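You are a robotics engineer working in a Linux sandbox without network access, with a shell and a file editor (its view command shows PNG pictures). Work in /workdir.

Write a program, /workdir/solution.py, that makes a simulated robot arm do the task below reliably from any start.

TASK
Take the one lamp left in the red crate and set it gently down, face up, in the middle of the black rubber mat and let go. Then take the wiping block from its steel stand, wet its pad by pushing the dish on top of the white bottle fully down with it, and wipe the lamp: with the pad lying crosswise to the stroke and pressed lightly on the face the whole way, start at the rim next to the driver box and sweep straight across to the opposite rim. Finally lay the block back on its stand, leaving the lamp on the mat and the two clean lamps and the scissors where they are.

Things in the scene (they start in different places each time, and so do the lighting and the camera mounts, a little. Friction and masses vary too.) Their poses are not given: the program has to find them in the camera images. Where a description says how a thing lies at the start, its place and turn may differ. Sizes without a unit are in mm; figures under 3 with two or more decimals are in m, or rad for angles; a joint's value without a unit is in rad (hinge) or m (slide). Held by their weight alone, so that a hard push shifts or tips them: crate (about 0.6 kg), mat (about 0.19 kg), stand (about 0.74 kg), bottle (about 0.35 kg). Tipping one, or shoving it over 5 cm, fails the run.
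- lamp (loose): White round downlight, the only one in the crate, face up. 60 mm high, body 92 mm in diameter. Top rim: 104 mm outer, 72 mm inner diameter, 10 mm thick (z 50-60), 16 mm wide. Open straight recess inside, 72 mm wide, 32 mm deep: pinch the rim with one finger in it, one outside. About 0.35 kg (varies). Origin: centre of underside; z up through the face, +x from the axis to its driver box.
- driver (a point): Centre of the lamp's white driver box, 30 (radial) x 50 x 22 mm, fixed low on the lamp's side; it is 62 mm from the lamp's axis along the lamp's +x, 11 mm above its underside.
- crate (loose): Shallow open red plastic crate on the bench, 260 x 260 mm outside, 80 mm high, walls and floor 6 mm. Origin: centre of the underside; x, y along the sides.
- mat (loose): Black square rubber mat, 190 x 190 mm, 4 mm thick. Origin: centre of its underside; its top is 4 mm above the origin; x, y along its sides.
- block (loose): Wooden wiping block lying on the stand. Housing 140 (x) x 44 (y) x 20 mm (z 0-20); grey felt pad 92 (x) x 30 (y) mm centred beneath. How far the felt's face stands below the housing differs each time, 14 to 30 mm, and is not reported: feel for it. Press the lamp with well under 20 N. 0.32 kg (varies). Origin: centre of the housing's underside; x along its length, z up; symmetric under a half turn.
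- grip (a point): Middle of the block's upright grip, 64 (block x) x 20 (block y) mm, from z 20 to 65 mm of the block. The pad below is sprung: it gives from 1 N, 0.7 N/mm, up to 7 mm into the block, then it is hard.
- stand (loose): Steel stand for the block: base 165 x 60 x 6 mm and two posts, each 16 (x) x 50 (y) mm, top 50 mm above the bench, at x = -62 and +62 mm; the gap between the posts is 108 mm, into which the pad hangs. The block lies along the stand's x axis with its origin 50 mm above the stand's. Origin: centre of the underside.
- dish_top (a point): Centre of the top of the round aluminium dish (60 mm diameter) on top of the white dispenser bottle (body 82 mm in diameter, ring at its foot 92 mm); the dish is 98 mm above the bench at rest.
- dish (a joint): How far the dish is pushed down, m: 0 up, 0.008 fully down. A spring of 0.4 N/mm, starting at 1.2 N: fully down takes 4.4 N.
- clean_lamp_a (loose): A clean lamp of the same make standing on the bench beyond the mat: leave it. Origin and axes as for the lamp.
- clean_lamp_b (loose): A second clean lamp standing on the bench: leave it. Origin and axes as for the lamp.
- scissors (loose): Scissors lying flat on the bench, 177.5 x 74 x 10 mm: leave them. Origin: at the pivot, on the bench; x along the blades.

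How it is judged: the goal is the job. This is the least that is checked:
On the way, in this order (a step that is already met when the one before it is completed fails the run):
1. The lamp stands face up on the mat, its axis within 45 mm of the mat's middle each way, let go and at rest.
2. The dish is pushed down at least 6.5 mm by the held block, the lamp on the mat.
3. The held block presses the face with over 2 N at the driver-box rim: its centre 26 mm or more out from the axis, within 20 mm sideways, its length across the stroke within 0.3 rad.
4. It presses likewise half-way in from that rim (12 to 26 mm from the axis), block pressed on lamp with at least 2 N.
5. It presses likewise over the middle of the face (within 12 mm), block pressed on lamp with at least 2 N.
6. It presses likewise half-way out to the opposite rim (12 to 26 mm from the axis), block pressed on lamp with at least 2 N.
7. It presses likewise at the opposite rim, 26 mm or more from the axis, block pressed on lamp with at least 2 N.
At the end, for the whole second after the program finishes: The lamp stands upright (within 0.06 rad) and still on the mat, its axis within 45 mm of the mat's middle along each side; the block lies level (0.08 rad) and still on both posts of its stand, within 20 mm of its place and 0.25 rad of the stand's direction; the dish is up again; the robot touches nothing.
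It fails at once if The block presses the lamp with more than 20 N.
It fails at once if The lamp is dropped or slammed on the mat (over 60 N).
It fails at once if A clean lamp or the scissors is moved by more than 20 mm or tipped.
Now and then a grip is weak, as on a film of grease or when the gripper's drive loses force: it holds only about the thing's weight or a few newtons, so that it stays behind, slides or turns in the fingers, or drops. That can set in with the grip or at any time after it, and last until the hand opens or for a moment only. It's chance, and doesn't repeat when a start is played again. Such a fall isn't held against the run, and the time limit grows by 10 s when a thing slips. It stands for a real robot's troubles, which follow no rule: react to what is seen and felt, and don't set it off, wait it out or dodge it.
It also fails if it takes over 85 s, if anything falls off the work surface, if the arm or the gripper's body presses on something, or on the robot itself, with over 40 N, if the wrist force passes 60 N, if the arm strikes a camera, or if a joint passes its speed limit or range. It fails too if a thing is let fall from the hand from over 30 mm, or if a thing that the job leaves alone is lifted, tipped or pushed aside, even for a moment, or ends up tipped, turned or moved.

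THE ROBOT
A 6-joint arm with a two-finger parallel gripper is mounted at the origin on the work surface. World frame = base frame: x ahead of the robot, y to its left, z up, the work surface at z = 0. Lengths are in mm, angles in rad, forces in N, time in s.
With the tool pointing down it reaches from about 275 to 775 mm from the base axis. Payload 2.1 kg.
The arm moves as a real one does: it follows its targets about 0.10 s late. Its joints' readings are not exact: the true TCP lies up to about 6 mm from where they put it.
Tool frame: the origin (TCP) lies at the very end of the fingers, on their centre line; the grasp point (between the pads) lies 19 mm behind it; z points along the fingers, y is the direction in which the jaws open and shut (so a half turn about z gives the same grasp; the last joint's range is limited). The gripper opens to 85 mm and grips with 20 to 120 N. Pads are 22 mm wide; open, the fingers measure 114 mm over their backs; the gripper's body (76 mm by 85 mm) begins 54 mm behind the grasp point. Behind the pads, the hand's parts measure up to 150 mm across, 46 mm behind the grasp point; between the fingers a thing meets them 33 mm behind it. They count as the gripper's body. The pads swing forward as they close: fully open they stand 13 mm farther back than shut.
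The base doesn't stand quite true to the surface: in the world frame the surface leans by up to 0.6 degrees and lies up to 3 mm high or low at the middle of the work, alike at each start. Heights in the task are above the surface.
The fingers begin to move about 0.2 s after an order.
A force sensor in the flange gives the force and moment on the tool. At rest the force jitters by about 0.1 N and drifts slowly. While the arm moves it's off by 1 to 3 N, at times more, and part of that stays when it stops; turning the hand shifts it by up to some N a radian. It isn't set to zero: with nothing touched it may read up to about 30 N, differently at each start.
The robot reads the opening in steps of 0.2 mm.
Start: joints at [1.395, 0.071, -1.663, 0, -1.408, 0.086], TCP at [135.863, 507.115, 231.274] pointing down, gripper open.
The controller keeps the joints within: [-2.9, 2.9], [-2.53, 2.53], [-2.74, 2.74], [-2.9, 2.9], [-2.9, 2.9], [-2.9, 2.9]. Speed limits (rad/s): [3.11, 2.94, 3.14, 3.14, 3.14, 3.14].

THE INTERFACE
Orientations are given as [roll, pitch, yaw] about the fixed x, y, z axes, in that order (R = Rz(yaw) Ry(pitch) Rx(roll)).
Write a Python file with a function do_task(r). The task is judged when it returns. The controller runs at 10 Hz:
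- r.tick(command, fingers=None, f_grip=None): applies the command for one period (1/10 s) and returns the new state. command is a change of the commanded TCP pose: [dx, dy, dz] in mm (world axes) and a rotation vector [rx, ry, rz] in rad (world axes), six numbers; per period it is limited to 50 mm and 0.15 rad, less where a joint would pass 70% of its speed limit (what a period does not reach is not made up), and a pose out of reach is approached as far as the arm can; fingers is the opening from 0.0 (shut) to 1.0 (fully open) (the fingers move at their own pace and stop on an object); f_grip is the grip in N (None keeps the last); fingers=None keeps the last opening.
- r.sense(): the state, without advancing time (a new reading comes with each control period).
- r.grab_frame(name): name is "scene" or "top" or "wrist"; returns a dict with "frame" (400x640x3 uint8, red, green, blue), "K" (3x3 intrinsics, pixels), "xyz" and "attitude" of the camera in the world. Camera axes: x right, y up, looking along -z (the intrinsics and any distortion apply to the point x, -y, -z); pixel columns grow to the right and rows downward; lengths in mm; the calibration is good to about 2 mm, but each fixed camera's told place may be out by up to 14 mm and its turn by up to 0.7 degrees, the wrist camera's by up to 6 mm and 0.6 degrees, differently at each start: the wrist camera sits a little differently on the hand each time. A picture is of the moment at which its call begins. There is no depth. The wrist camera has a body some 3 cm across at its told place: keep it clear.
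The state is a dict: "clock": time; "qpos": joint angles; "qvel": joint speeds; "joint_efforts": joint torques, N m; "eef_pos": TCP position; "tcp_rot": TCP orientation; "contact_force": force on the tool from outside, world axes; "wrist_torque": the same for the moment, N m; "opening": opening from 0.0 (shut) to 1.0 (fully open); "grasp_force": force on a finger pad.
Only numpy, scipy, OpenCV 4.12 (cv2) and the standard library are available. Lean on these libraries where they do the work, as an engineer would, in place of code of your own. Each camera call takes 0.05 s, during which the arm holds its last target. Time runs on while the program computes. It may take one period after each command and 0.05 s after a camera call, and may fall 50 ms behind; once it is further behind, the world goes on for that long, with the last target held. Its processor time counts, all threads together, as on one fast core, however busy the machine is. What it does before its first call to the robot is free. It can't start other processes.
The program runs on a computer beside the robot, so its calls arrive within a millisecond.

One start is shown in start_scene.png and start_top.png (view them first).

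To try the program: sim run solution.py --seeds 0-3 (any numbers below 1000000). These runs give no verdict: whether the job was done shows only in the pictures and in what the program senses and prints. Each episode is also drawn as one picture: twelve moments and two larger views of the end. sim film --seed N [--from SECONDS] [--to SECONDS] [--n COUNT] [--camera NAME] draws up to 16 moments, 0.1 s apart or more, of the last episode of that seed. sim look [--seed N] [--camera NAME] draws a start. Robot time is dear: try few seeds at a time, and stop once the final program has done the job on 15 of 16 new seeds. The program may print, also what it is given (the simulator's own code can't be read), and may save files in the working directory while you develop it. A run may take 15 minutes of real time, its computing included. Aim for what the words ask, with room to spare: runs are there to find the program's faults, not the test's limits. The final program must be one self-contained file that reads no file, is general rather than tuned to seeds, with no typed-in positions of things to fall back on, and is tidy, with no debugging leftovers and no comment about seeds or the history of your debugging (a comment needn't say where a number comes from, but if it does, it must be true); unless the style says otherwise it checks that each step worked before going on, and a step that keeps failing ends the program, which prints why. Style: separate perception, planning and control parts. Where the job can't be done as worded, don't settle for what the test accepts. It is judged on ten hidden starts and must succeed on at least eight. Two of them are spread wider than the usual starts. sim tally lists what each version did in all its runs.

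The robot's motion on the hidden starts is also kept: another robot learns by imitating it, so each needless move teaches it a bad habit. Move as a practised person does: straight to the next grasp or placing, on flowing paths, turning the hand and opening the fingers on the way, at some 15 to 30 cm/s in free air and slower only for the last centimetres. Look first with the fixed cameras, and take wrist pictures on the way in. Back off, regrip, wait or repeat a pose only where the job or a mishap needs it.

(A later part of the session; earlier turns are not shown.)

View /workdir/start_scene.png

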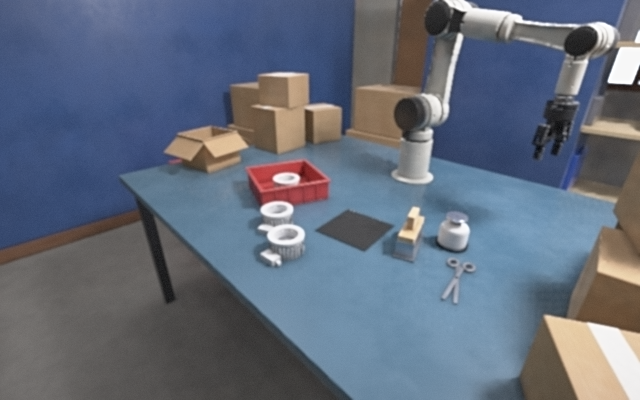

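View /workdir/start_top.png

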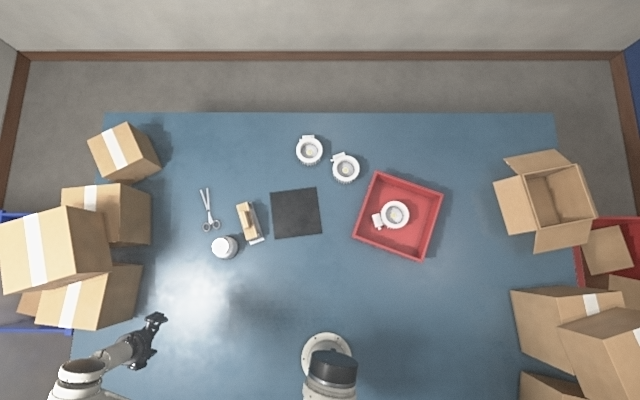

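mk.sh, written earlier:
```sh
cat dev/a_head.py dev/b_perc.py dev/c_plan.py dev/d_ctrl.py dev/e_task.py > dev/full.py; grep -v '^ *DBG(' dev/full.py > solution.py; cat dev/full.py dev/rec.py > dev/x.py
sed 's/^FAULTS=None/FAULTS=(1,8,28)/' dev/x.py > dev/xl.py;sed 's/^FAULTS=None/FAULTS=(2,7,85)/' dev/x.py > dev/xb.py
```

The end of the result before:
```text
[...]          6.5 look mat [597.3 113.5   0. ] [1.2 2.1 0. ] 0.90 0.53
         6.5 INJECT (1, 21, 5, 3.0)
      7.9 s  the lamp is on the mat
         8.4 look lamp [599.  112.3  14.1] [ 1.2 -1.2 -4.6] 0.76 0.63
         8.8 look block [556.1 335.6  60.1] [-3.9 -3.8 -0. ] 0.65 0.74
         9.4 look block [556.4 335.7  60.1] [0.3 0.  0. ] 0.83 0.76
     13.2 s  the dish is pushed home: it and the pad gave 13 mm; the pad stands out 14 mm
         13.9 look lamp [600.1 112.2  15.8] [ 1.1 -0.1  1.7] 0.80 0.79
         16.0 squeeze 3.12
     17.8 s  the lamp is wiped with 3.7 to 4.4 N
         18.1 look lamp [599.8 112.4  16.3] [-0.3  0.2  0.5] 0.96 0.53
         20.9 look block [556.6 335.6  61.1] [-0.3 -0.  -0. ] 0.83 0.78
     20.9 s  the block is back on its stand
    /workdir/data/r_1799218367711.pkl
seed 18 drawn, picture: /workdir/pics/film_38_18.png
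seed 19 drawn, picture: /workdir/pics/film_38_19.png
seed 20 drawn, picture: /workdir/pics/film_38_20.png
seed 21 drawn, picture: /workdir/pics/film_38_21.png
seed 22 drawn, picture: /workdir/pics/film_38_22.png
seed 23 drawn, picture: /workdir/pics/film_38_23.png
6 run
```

```bash
cd /workdir; python3 dev/ws.py data/r_1799218240835.pkl 6 15; cat > dev/t8.py <<'E'
exec(open('dev/lib.py').read())
class RV(View):
    def project(s,P):
        px=View.project(s,P)
        t=(s.a+s.b*(px[:,1:]/400-.5))
        return View.project(s,P-t*(s.v+np.cross([0,0,s.w],P-s.tool[:3,3])))
data=[]
for f in sorted(glob.glob('data/old/r_*.pkl'))[:3]:
    d,W=wrists(f);S=[t[2] for t in d['ticks']];T=np.array([s['clock'] for s in S]);P=np.array([[*s['eef_pos'],s['tcp_rot'][2]] for s in S]);Vv=np.gradient(P,T,axis=0)
    sc=Scene(V(d['shots'][0][1]),V(d['shots'][1][1]));L=[]
    for v in W:
        i=np.argmin(abs(T-v.s['clock']));v.v=Vv[i,:3];v.w=Vv[i,3];v.__class__=RV;v.a=v.b=0
        if sc.mat.share_in(v)>.55 and v.s['opening']>.4:
            q,s=fit_pose(v,MAT,search_shift(v,MAT,sc.mat.pose,30),LEVEL)
            if s>.7:L.append((v,q))
    data.append(L)
for a in(-.02,-.01,0,.01,.02):
  o=[]
  for b in(-.03,-.015,0,.015,.03):
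    e=[];su=[]
    for L in data:
        Q=[]
        for v,q in L:
            v.a,v.b=a,b;p,s=fit_pose(v,MAT,q,LEVEL);Q.append(p[:3,3]);su.append(s)
        e.append(np.var(Q,0))
    o.append('%s %.2f'%(np.sqrt(np.mean(e,0)),np.mean(su)))
  print(a,*o)
E
python3 dev/t8.py
```

View /workdir/pics/b.png

```text
-0.02 [2.5 2.8 1.7] 0.88 [2.5 3.2 1.7] 0.91 [2.7 3.6 2.1] 0.93 [2.8 4.3 2.2] 0.92 [2.9 5.  2.4] 0.88
-0.01 [1.6 1.3 1.7] 0.87 [1.6 1.6 1.2] 0.91 [1.8 2.1 1. ] 0.93 [1.9 2.8 1.5] 0.92 [2.  3.3 2.2] 0.89
0 [0.9 1.6 1.7] 0.88 [0.9 1.2 1.1] 0.91 [1. 1. 1.] 0.93 [1.1 1.4 1.4] 0.92 [1.3 2.  2.1] 0.89
0.01 [0.9 3.3 1.7] 0.88 [0.7 2.7 1.2] 0.91 [0.6 2.2 1. ] 0.93 [0.7 1.7 1.4] 0.91 [0.8 1.6 2.1] 0.88
0.02 [1.6 4.7 2. ] 0.87 [1.5 4.3 2.1] 0.91 [1.3 3.7 2.1] 0.93 [1.1 3.2 1.9] 0.92 [1.1 2.7 2.4] 0.88
```

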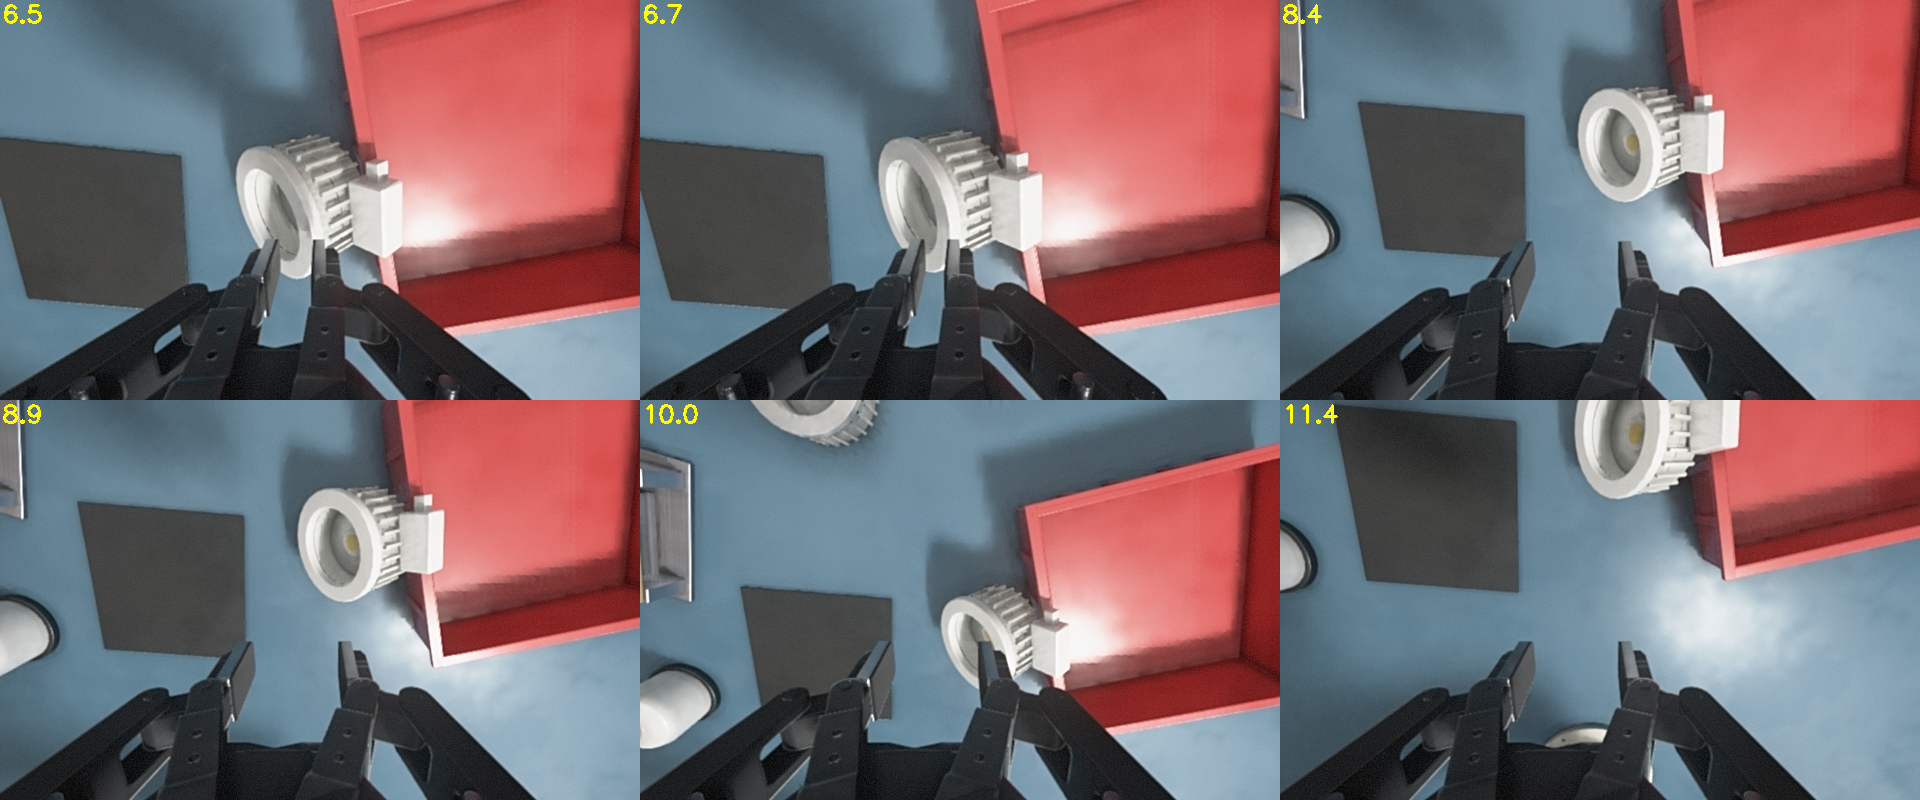

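```bash
cd /workdir; cat > dev/e3.py <<'E'
from ed import Ed
e=Ed('b_perc.py')
e.r('''def line(start''','''class Cup(Drum):
    """A drum with a recess, whose floor shows through its mouth."""

    def __init__(self, radius, bottom, top, mouth):
        super().__init__(radius, bottom, top)
        self.mouth = mouth

    def hides(self, points, eye):
        ray = eye - points + 1e-9
        exits = points[:, :2] + ((self.top - points[:, 2]) / ray[:, 2])[:, None] * ray[:, :2]
        in_sight = ((np.linalg.norm(points[:, :2], axis=1) < self.mouth + 0.1)
                    & (np.linalg.norm(exits, axis=1) < self.mouth + 0.1) & (eye[2] > self.top))
        return super().hides(points, eye) & ~in_sight


def line(start''')
e.r("BLOCK = Wood",'''LEANING_LAMP = Shape(RIM_EDGES + [circle(RIM_OUTER, 50, 32), circle(RIM_INNER, 28, 32),
                                  circle(46, 0, 32), circle(8, 30, 12)],
                     (Cup(RIM_OUTER - 4, 0, LAMP_HEIGHT, RIM_INNER), LAMP_SOLIDS[0]), bloom=0.5)
BLOCK = Wood''')
e.r("(Cup(RIM_OUTER - 4, 0, LAMP_HEIGHT, RIM_INNER), LAMP_SOLIDS[0])","LAMP_SOLIDS")
e.r("LAMP_SOLIDS = (Drum(RIM_OUTER, 50, LAMP_HEIGHT), Drum(46, 0, 51))","LAMP_SOLIDS = (Cup(RIM_OUTER, 50, LAMP_HEIGHT, RIM_INNER), Cup(46, 0, LAMP_HEIGHT, RIM_INNER))")
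e.between("def search_shift","def nearest_edges",'''def match_outline(view, shape, pose, field, reach):
    """Slide the shape's outline up to `reach` pixels over an edge field padded by as much.

    Returns the pose at the best match and that match's score.
    """
    world, pixels, normals = view.outline(shape, pose)
    if len(world) < 20:
        return pose, 0.0
    span = 2 * reach + 1
    score = np.zeros((span, span), np.float32)
    for (u, v), (nx, ny) in zip(np.round(pixels).astype(int), normals.tolist()):
        window = np.s_[v:v + span, u:u + span]
        score += (nx * nx - ny * ny) * field[0][window] + 2 * nx * ny * field[1][window]
    _, best, _, cell = cv2.minMaxLoc(score)
    centre = world.mean(0)
    moved = view.back_project(view.project(centre[None])[0] + cell - reach, centre[2])
    return make_pose(moved - centre) @ pose, best / len(world)


def padded_field(image, reach, blur):
    return [np.pad(part, reach) for part in edge_field(image, blur)]


def search_shift(view, shape, pose, reach):
    field = padded_field(shape.contrast(view.image), reach, 1.2)
    return match_outline(view, shape, pose, field, reach)[0]


''')
e.between("def find_fallen_lamp","def wood_blob",'''def find_fallen_lamp(view, near, clean_lamps):
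    """Pose of the lamp, upright or leaning any way, about `near`; None if its face isn't seen."""
    coarse, reach = view.halved(), 60
    field = padded_field(coarse.image, reach, 1.0)
    leans = [np.zeros(3)] + [tilt * heading(2 * np.pi * k / count) for tilt, count
                             in ((0.4, 6), (0.7, 10), (0.95, 12), (1.2, 12), (1.45, 12))
                             for k in range(count)]
    guesses = []
    for lean, height in product(leans, (38, 62, 90)):
        pose = make_pose((*near[:2], height))
        pose[:3, :3] = Rotation.from_rotvec(lean).as_matrix()
        pose = pose @ make_pose((0, 0, -LAMP_HEIGHT / 2))
        if pose[:3, 2] @ (view.eye - pose[:3, 3]) > 100:
            pose, score = match_outline(coarse, RIM, pose, field, reach)
            if all(np.linalg.norm((pose - other.pose)[:2, 3]) > 60 for other in clean_lamps):
                guesses.append((score, pose))
    fits = []
    for _, pose in sorted(guesses, key=lambda guess: -guess[0])[:14]:
        pose = fit_pose(view, RIM, pose, (20, 20, 20, 0.25, 0.25, 1e-4), (8, 5, 3, 3))[0]
        fits.append(fit_pose(view, LEANING_LAMP, pose, ANY_WAY, (3, 2)))
    pose, support = max(fits, key=lambda fit: fit[1], default=(None, 0.0))
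    DBG("lamp fits", *["%.2f/%.0f" % (s, tilt_of(p) * 57) for p, s in fits])
    return turn_to_driver(view, pose) if support > 0.55 else None


''')
e.r('''        self.image, self.intrinsics, self.tool = image, intrinsics, tool
''','''        self.image, self.intrinsics, self.pose, self.tool = image, intrinsics, pose, tool
''')
e.r('''    def project(self''','''    def halved(self):
        return View(cv2.pyrDown(self.image), np.diag([0.5, 0.5, 1.0]) @ self.intrinsics, self.pose,
                    self.occluders)

    def project(self''')
e.r("(pixels < 2 * self.intrinsics[:2, 2] - 12)","(pixels < self.size - 5)")
e.r('''        self.occluders = list(occluders)
''','''        self.occluders = list(occluders)
        self.size = np.array(image.shape[1::-1])
''')
e.r('''        self.intrinsics = shot["K"]
''','''        self.intrinsics, self.blank = shot["K"], np.zeros_like(shot["frame"])
''')
e.r('''    def wrist_at(self, tool, gap, image=None):
''','''    def wrist_at(self, tool, gap, image=None):
        """The wrist camera's view from a tool pose; without an image it only tells what is in it."""
        image = self.blank if image is None else image
''')
e.between("        shows_height =","        DBG(\"look\"",'''        upright = tilt_of(start) < 0.01
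        pose, support = fit_pose(view, thing.shape, start, LEVEL if upright else ANY_WAY)
        if thing is self.block and upright and thing.share_in(view) < 0.85:
            # With one end hidden, the block's outline tells its direction but not its distance.
            sight = pose[:3, 3] + [0, 0, 20] - view.eye
            pose = make_pose(sight * (thing.position[2] - pose[2, 3]) / sight[2]) @ pose
''')
e=Ed('c_plan.py')
e.between("def rim_grip","def pinches_ends",'''def rim_grip(angle, turn, slant):
    """Tool pose in the lamp's frame that pinches the rim `angle` round from the driver box."""
    pinch = pose_from_angles(RIM_MIDDLE * heading(angle) + [0, 0, LAMP_HEIGHT - 5], (slant, 0, angle))
    return pinch @ make_pose((0, 0, RIM_GRIP_HEIGHT - LAMP_HEIGHT + 5), turn) @ POINT_DOWN


def slant_cost(tool):
    """Grows with the hand's slant, and steeply as that puts the wrist out of reach."""
    wrist = np.linalg.norm(transform(tool, (0, 0, -WRIST_HEIGHT))[:2])
    return (2 * tilt_of(tool @ POINT_DOWN) ** 2
            + 0.03 * max(0.0, NEAREST_REACH - wrist, wrist - FARTHEST_REACH + 40))


def choose_rim_grip(scene, next_yaw):
    """Pinch the rim near the driver box, where the hand has room."""
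    lamp, things = scene.lamp.pose, obstacles(scene, scene.lamp)

    def cost(angle, turn, slant):
        tool = lamp @ rim_grip(angle, turn, slant)
        return (abs(angle) + 2 * abs(slant) + wrist_cost(tool, next_yaw) + slant_cost(tool)
                + 0.4 * intrusion(tool, APPROACH_GAP, things, scene.bench))

    slants = (0.0,) if tilt_of(lamp) < 0.7 else (0.0, 0.35, -0.35)
    options = product(np.radians(np.arange(-180, 180, 30)), (np.pi / 2, -np.pi / 2), slants)
    return rim_grip(*min(options, key=lambda option: cost(*option)))


''')
e.between("def intrusion","def plan_flight",'''def intrusion(tool, gap, things, bench):
    """How far the hand, at this pose, reaches into the room kept round the bench and things."""
    points = transform(tool, hand_points(gap) + [0, 0, -FINGER_SWING * (gap / FULL_OPENING) ** 2])
    feet, radii, heights = map(np.array, zip(*things))
    inside = radii + 6 - np.linalg.norm(points[:, None, :2] - feet[:, :2], axis=2)
    below = feet[:, 2] + heights + 6 - points[:, 2:]
    return max(0.0, np.minimum(inside, below).max(), bench + 3 - points[:, 2].min())


''')
e.between("    found = [(transform(scene.crate","    found += [(transform(scene.rest",'''    wall = square(CRATE_SIDE - CRATE_WALL, 0)[::2, :3]
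    found = [(foot, 11.0, CRATE_HEIGHT) for foot in transform(scene.crate.pose, wall)]
''')
e.between('''        slants = [tilt_of(pose''','''    return min((pose_from_angles((0, 0, 46)''','''        return (slant_cost(block @ grip) + slant_cost(choose_rest(scene, grip, yaw) @ grip)
                + 0.4 * intrusion(block @ grip, FULL_OPENING, things, scene.bench)
                + 0.3 * wrist_cost(block @ grip, yaw))

''')
e.r("APPROACH_GAP = 46.0","APPROACH_GAP = 46.0\nWRIST_HEIGHT = 300.0")
e.between("    for foot, radius, height in things:\n        near","    floor[-1]",'''    for foot, radius, height in things:
        near = np.linalg.norm(path[:, None, :2] + points[..., :2] - foot[:2], axis=2) < radius + 26
        if near.any():
            needed = foot[2] + height + CLEARANCE - points[..., 2]
            floor = np.maximum(floor, np.where(near, needed, 0).max(1))
''')
e.r("np.linspace(0, across.duration, 60)","np.linspace(0, across.duration, 48)")
e=Ed('d_ctrl.py')
e.r("abs(self.gap - width) > 6","abs(self.gap - width) > 8")
e.r('''    def brake(self):''','''    def settle(self):
        """Come to rest, and report it if the arm couldn't follow its target."""
        self.finish()
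        self.step()
        reached = target_for(self.tool)
        if np.abs((reached - self.target) * AS_MM).max() > 8:
            self.step()
            self.target = target_for(self.tool)
            raise Mishap("the arm couldn't reach the pose")

    def brake(self):''')
e=Ed('c_plan.py')
e.r("    as_mm = np.array([1, 1, 0, 60, 60, 60])\n","    as_mm = AS_MM * (1 - UP)\n")
e.r("\n\n\n@dataclass\nclass Stroke","\nAS_MM = np.array([1.0, 1.0, 1.0, 60.0, 60.0, 60.0])\n\n\n@dataclass\nclass Stroke")
e=Ed('e_task.py')
e.r('''        self.arm.finish()
        self.scene.refine(thing, self.picture())
        for depth''','''        self.arm.settle()
        self.scene.refine(thing, self.picture())
        for depth''')
e.r('''            arm.finish()
            arm.step()
''','''            arm.settle()
''')
e.r("(35.0, 35.0, -65.0, 130.0)","(35.0, 35.0, -65.0, 130.0)")
e.r('''        self.set_lamp_down(CRATE_HEIGHT if in_crate else 25.0)
''','''        self.set_lamp_down(CRATE_HEIGHT if in_crate else 30.0)
''')
e.r('''        if tilt_of(arm.tool @ np.linalg.inv(self.grip)) < 0.12:
''','''        if max(tilt_of(scene.lamp.pose), tilt_of(arm.tool @ np.linalg.inv(self.grip))) < 0.12:
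''')
e.r("(8.0 if self.slipped else 4.0)","(8.0 if self.slipped or scene.lamp.pose[2, 2] < 0.99 else 4.0)")
E
PYTHONPATH=dev python3 dev/e3.py; sh dev/mk.sh; sed -i "s/open('solution.py')/open('dev\/full.py')/" dev/lib.py; echo "def DBG(*a): print('    ',*a)" >> dev/lib.py; cat > dev/t9.py <<'E'
exec(open('dev/lib.py').read())
ims=[]
for f,ts,near in (('data/r_1799218240835.pkl',(8.4,8.9,10.0),(470,-90)),('data/r_1799218302344.pkl',(3.3,8.7,14.1),None),('data/r_1799218342064.pkl',(7.6,),(640,-250)),('data/r_1799218298101.pkl',(7.6,),(549,-256))):
  d,W=wrists(f)
  for t in ts:
    v=min(W,key=lambda v:abs(v.s['clock']-t));n=near or transform(v.tool,(30,0,0))[:2]
    t0=time.process_time();q=find_fallen_lamp(v,np.array([*n,0.]),[]);print(t,time.process_time()-t0,None if q is None else (q[:3,3],q[:3,2]*10))
    im=big(v,2)
    if q is not None: draw(im,v,LEANING_LAMP,q,2);draw(im,v,LAMP,q,2,(0,0,255))
    ims.append(im[50:650,400:900])
sheet(ims,4,'pics/a.png')
E
python3 dev/t9.py
```

View /workdir/pics/a.png

```text
     lamp fits 0.63/56 0.61/50 0.42/46 0.42/36 0.60/60 0.50/63 0.43/40 0.58/50 0.43/34 0.40/52 0.29/27 0.29/40 0.36/53 0.38/54
8.4 0.6864783539999999 (array([460.5, -92.6,  43.5]), array([-0.5,  8.3,  5.6]))
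     lamp fits 0.63/55 0.60/50 0.37/46 0.36/38 0.52/60 0.47/63 0.49/40 0.60/50 0.43/34 0.40/51 0.30/29 0.33/38 0.40/54 0.41/52
8.9 0.6823058939999997 (array([458.9, -92.5,  41.5]), array([-0.3,  8.2,  5.7]))
     lamp fits 0.83/49 0.78/51 0.83/48 0.59/59 0.55/80 0.48/66 0.58/79 0.51/65 0.47/80 0.50/61 0.41/69 0.42/58 0.49/53 0.40/66
10.0 0.5060121370000004 (array([453.4, -83.9,  20.2]), array([-0.6,  7.6,  6.5]))
     lamp fits 0.61/6 0.50/5 0.47/7 0.60/6 0.25/19 0.33/38 0.36/20 0.32/31 0.32/17 0.43/20 0.36/26 0.36/46 0.38/39 0.29/35
3.3 0.7102400069999999 (array([ 417.1, -258.6,   17.8]), array([-1. ,  0.1, 10. ]))
     lamp fits 0.70/33 0.73/22 0.89/1 0.90/1 0.90/1 0.91/1 0.55/15 0.66/32 0.89/1 0.53/22 0.89/0 0.88/1 0.72/23 0.71/23
8.7 0.7516129130000007 (array([522.1,   2. ,   8.7]), array([ 0.1, -0. , 10. ]))
     lamp fits 0.36/27 0.38/33 0.34/16 0.61/4 0.57/4 0.56/3 0.44/49 0.39/46 0.31/22 0.40/44 0.32/53 0.37/23 0.46/7 0.39/50
14.1 0.5472974519999996 (array([539. ,  59.2,  18.2]), array([-0.2, -0.7, 10. ]))
     lamp fits 0.92/2 0.79/10 0.91/1 0.92/2 0.51/15 0.91/2 0.92/2 0.52/21 0.42/34 0.46/38 0.92/2 0.38/43 0.43/45 0.81/10
7.6 0.65051784 (array([ 627.8, -270.4,   12.6]), array([ 0.1,  0.3, 10. ]))
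     lamp fits 0.94/1 0.93/1 0.95/1 0.93/1 0.94/1 0.94/1 0.93/1 0.94/1 0.94/1 0.83/7 0.33/38 0.94/1 0.53/28 0.71/15
7.6 0.6370338040000005 (array([ 538.9, -263.7,   12.7]), array([ 0.2,  0.1, 10. ]))
```

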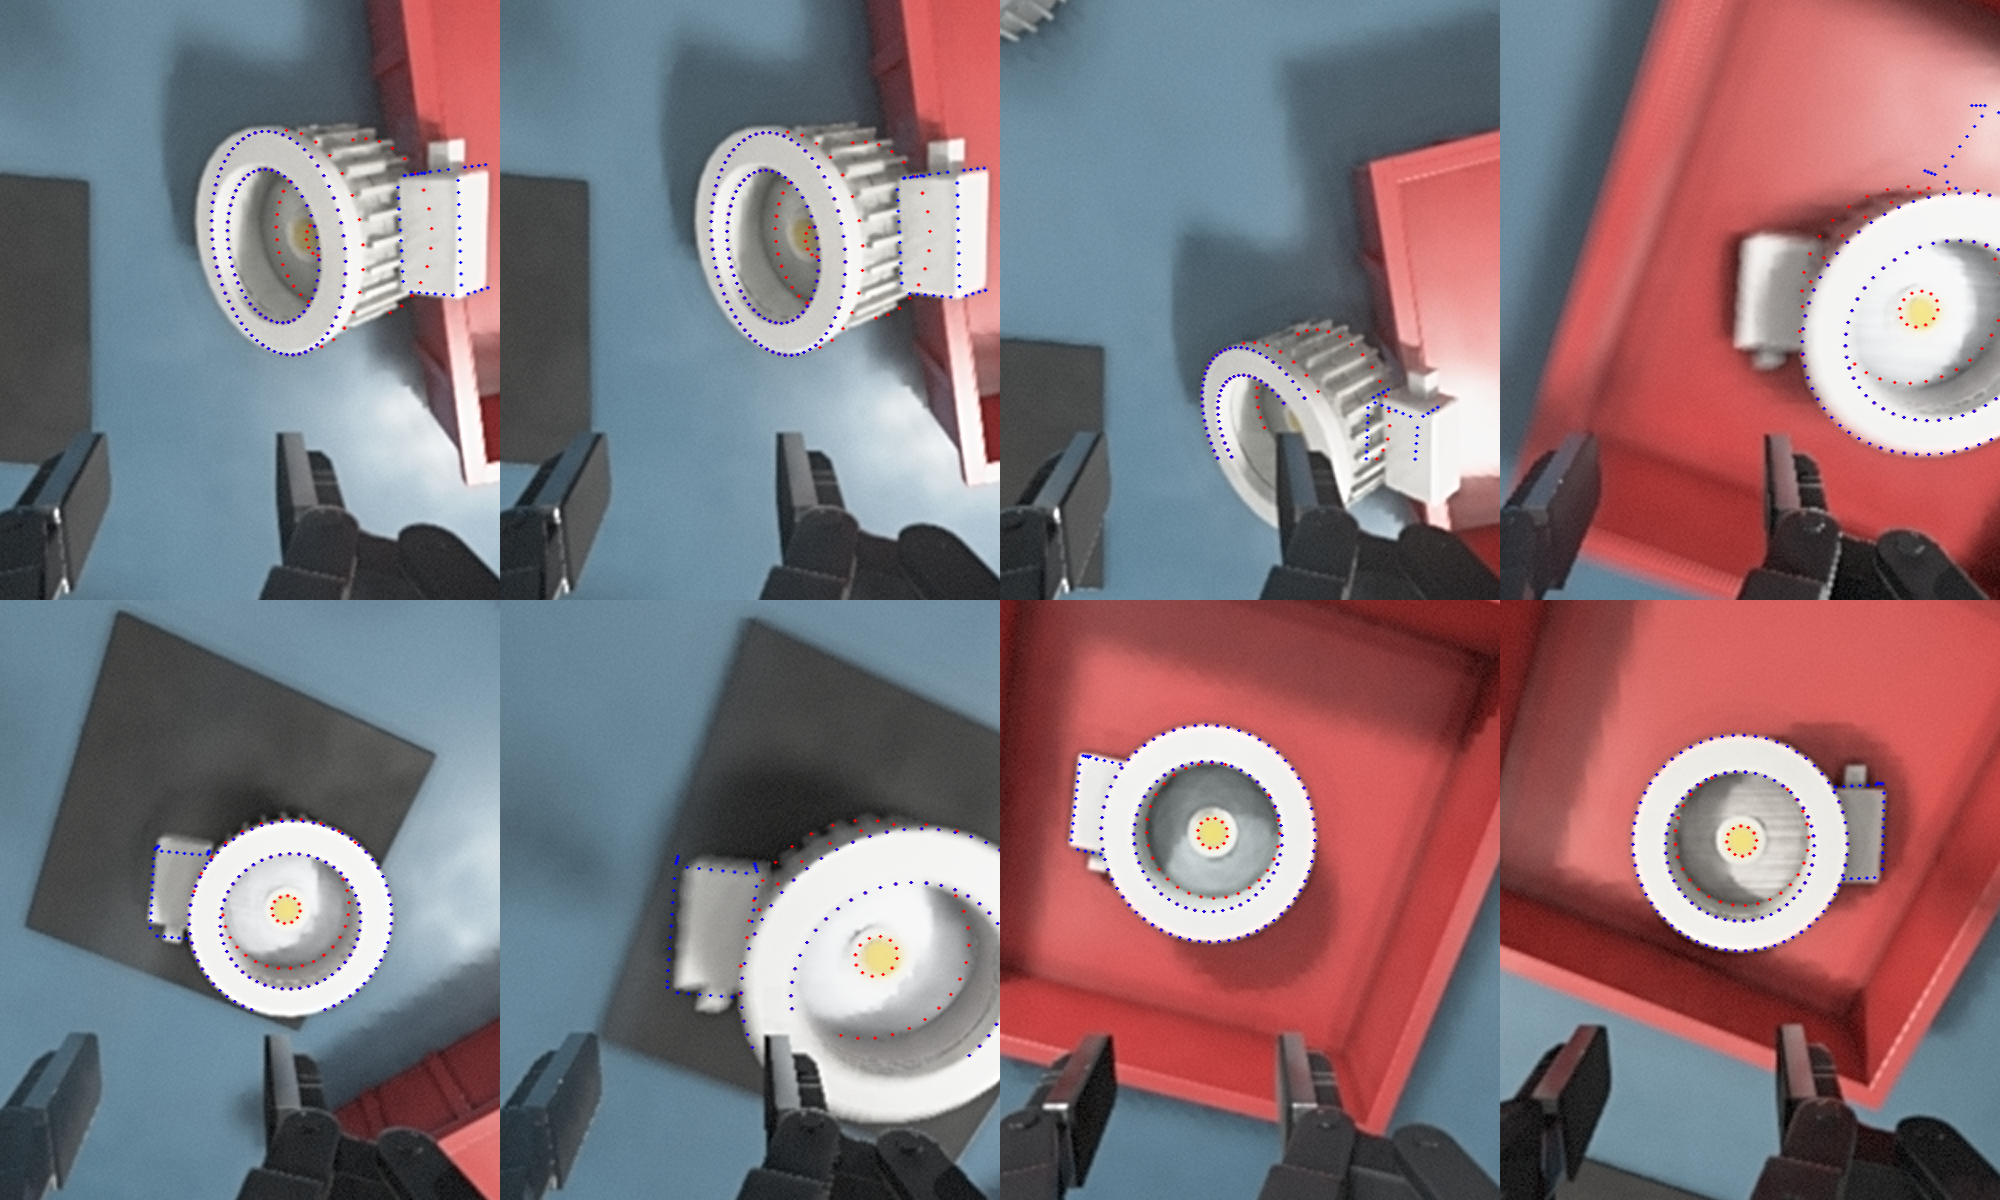

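```bash
cd /workdir; cat > dev/e4.py <<'E'
from ed import Ed
e=Ed('b_perc.py')
e.between("def turn_to_driver","def is_red",'''def driver_scores(view, lamp):
    """For turns of the lamp about its axis, how much a white box stands out at its +x side.

    Turns at which too little of the box would show get no score.
    """
    turns = np.radians(np.arange(0, 360, 3))
    border = np.vstack([line((54, side * 25, 22), (DRIVER_REACH, side * 25, 22), 3.5)
                        for side in (1, -1)]
                       + [line((DRIVER_REACH, -25, 22), (DRIVER_REACH, 25, 22), 5)])
    outward = np.abs(border[:, [4, 3, 5]]) * np.sign(border[:, :3])
    white, seen = [], True
    for step in (-5, 6):
        points = np.vstack([transform(make_pose((0, 0, 0), turn), border[:, :3] + step * outward)
                            for turn in turns])
        pixels = view.project(transform(lamp, points)).reshape(len(turns), -1, 2)
        white.append(sample(view.image, pixels).min(2))
        seen = seen & view.sees(RIM, lamp, points).reshape(len(turns), -1)
    contrast = np.where(seen, np.clip(white[0] - white[1], -60, 60), 0).sum(1)
    return turns, np.where(seen.sum(1) >= 6, contrast / (seen.sum(1) + 4), np.nan)


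def turn_to_driver(view, lamp, margin=-np.inf):
    """The lamp's pose turned to its driver box, if that beats its present turn by `margin`."""
    turns, scores = driver_scores(view, lamp)
    present = scores[np.abs(wrap(turns)) < 0.2]
    if np.isnan(scores).all() or (margin > 0 and np.isnan(present).any()):
        return lamp
    scores = gaussian_filter1d(np.nan_to_num(scores), 1.5, mode="wrap")
    if scores.max() < scores[np.abs(wrap(turns)) < 0.2].max() + margin:
        return lamp
    return lamp @ make_pose((0, 0, 0), turns[scores.argmax()])


''')
e.r("1 / np.square([*spread, shape.bloom]), np.zeros(7), 0.0","1 / np.square([*spread, *[shape.bloom] * 3]), np.zeros(9), 0.0")
e.between("        jacobian = np.column_stack","        for scale in",'''        swell = darker[:, None] * np.column_stack([normals ** 2, normals.prod(1)])
        jacobian = np.hstack([slide @ pose[:3, :3], swing @ pose[:3, :3], swell])
        step = np.zeros(9)
''')
e.s=e.s.replace("bloom=0.5","bloom=0.8")
e.between("    fits = []\n    for _, pose in sorted(guesses, key=lambda guess: -guess[0])[:14]","    DBG(\"lamp fits",'''
    def fitted(pose):
        pose = fit_pose(view, RIM, pose, (20, 20, 20, 0.25, 0.25, 1e-4), (8, 5, 3, 3))[0]
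        return fit_pose(view, LEANING_LAMP, pose, ANY_WAY, (3, 2))

    fits = [fitted(pose) for _, pose in sorted(guesses, key=lambda guess: -guess[0])[:10]]
    pose, support = max(fits, key=lambda fit: fit[1], default=(None, 0.0))
    if 0 < support < 0.85:
        for tilt, direction, nearer in product((0.15, 0.3), np.arange(6) * np.pi / 3, (-0.03, 0.03)):
            face = pose_from_angles((0, 0, LAMP_HEIGHT), tilt * heading(direction))
            start = make_pose(nearer * (view.eye - pose[:3, 3])) @ pose @ face
            fits.append(fitted(start @ make_pose((0, 0, -LAMP_HEIGHT))))
        pose, support = max(fits, key=lambda fit: fit[1])
''')
e.r("        if support < 0.5:\n            return False\n        thing.pose, thing.seen_close = pose, True\n","""        if support < 0.45:
            return False
        if thing is self.lamp and thing.handled and self.lamp_is_placed():
            pose = turn_to_driver(view, pose, margin=18)
        thing.pose, thing.seen_close = pose, True
""")
e=Ed('a_head.py')
e.r("from scipy.spatial","from scipy.ndimage import gaussian_filter1d\nfrom scipy.spatial")
E
PYTHONPATH=dev python3 dev/e4.py; sh dev/mk.sh; python3 dev/t9.py | cut -c1-150; cat > dev/t10.py <<'E'
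exec(open('dev/lib.py').read())
def DBG(*a):pass
ims=[]
for f in sorted(glob.glob('data/*/r_*.pkl')+glob.glob('data/r_*.pkl')):
    if 'touch' in f: continue
    d,W=wrists(f);g=lambda n:V([x for x in d['shots'] if x[0]==n][0][1]);top=g('top');sc=Scene(top,g('scene'))
    def rep(v,p):
        t,s=driver_scores(v,p);n=np.abs(wrap(t))<.6;return '%.0f/%.0f'%(np.nanmax(np.r_[s[np.abs(wrap(t))<.2],-99]),np.nanmax(np.r_[s[~n],-99]))
    o=rep(top,sc.lamp.pose);y0=yaw_of(sc.lamp.pose)
    for v in W:
        if v.s['opening']<.3:break
        if sc.lamp.share_in(v)>.6 and sc.refine(sc.lamp,v): o+=' | '+rep(v,sc.lamp.pose)+' %.2f'%wrap(yaw_of(sc.lamp.pose)-y0)
    print(f,o)
E
python3 dev/t10.py
```

View /workdir/pics/a.png

```text
     lamp fits 0.60/55 0.68/49 0.45/46 0.38/35 0.58/60 0.51/62 0.45/40 0.67/49 0.48/37 0.43/51 0.66/49 0.65/48 0.67/49 0.57/42 0.62/56 0.69/49 0.64/56
8.4 1.4308373359999997 (array([464. , -85.2,  44.5]), array([-0.9,  7.6,  6.5]))
     lamp fits 0.64/55 0.66/49 0.42/46 0.42/35 0.59/59 0.44/63 0.49/40 0.65/49 0.47/37 0.39/51 0.66/49 0.64/48 0.69/49 0.59/45 0.58/56 0.65/49 0.66/56
8.9 1.2861567720000004 (array([463.8, -85.1,  43.3]), array([-0.8,  7.5,  6.5]))
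     lamp fits 0.81/49 0.70/52 0.84/48 0.55/63 0.60/79 0.44/73 0.56/79 0.59/64 0.53/80 0.54/60 0.75/47 0.72/49 0.74/44 0.86/48 0.81/47 0.85/48 0.74/51
10.0 0.6866339149999998 (array([450.7, -83.7,  14.8]), array([-0.5,  7.5,  6.6]))
     lamp fits 0.63/5 0.48/4 0.51/3 0.61/5 0.26/19 0.31/46 0.39/18 0.36/28 0.36/17 0.47/23 0.64/5 0.63/5 0.62/5 0.62/5 0.63/5 0.62/5 0.63/5 0.60/5 0.6
3.3 0.8493738870000005 (array([ 416.7, -258.4,   17.3]), array([-0.9,  0.1, 10. ]))
     lamp fits 0.70/34 0.91/1 0.91/1 0.90/1 0.91/1 0.93/1 0.54/15 0.67/35 0.91/1 0.66/23
8.7 0.6806767310000001 (array([521.9,   1.9,   8.5]), array([ 0.1, -0. , 10. ]))
     lamp fits 0.36/27 0.39/35 0.40/15 0.73/1 0.63/3 0.67/2 0.46/49 0.37/46 0.31/22 0.34/40 0.58/5 0.69/2 0.69/1 0.69/1 0.68/1 0.71/1 0.72/1 0.70/1 0.
14.1 0.7933860830000006 (array([538.3,  54.5,  14. ]), array([-0.2, -0. , 10. ]))
     lamp fits 0.78/11 0.71/18 0.91/2 0.92/2 0.91/1 0.91/1 0.92/2 0.54/21 0.40/34 0.42/36
7.6 0.8021740440000009 (array([ 627.4, -270.4,   12.3]), array([ 0.2,  0.3, 10. ]))
     lamp fits 0.94/1 0.90/2 0.92/3 0.93/1 0.94/1 0.94/2 0.93/1 0.94/1 0.94/1 0.70/22
7.6 0.9290759630000007 (array([ 538.4, -263.4,   12.4]), array([ 0.3,  0.1, 10. ]))
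data/b2/r_1799217505402.pkl 49/18 | 42/16 0.00 | 47/21 0.00
data/b2/r_1799217518403.pkl 51/14 | 49/13 0.01
data/b2/r_1799217557432.pkl 51/19 | 51/10 0.04 | 51/24 0.03
data/b2/r_1799217576147.pkl 47/13 | 50/10 -0.05 | 49/10 -0.05 | 49/10 -0.06 | 51/9 -0.05
data/b3/r_1799217989953.pkl 50/8 | 47/9 -0.01 | 50/21 -0.01
data/b3/r_1799217998968.pkl 50/16 | 49/25 0.02 | 47/26 0.02
data/b3/r_1799218000264.pkl 51/21 | 51/11 -0.04 | 51/23 -0.03
data/b3/r_1799218003205.pkl 48/28 | 43/23 -0.06 | 41/26 -0.05
data/b3/r_1799218072124.pkl 51/16 | 50/11 -0.03 | 49/21 -0.03
data/b3/r_1799218086401.pkl 50/16 | 49/37 -0.00 | 48/22 -0.01
data/old/r_1799216546280.pkl 46/15 | -99/11 0.00 | -99/13 -0.02 | 50/15 -0.01 | 47/27 -0.00 | 46/32 0.00
data/old/r_1799216551761.pkl 45/29 | 24/10 0.08 | 50/12 0.04 | 50/12 0.04 | 50/12 0.03
data/old/r_1799216561668.pkl 51/11 | 51/22 0.02 | 51/18 0.02 | 51/19 0.02 | 51/13 0.02
data/old/r_1799216919000.pkl 49/7 | 51/10 -0.03 | 51/10 -0.02
data/old/r_1799216921336.pkl 50/11 | -99/10 -0.02 | 50/10 -0.02
data/old/r_1799216924993.pkl 49/6 | 42/8 -0.01 | 49/20 0.00
data/old/r_1799216936857.pkl 49/13 | 51/13 -0.02 | 51/10 -0.02
data/r_1799218240835.pkl 49/17 | -99/6 -0.01 | 47/7 -0.01
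data/r_1799218298101.pkl 45/16 | 46/26 0.01 | 47/29 0.01
data/r_1799218302344.pkl 51/6 | 49/15 -0.04 | 49/25 -0.07
data/r_1799218303117.pkl 51/8 | -99/10 0.00 | 50/15 -0.04
data/r_1799218342064.pkl 50/18 | 51/9 -0.02 | 50/9 -0.01
data/r_1799218367711.pkl 48/17 | 49/8 -0.01 | 48/13 -0.01
```

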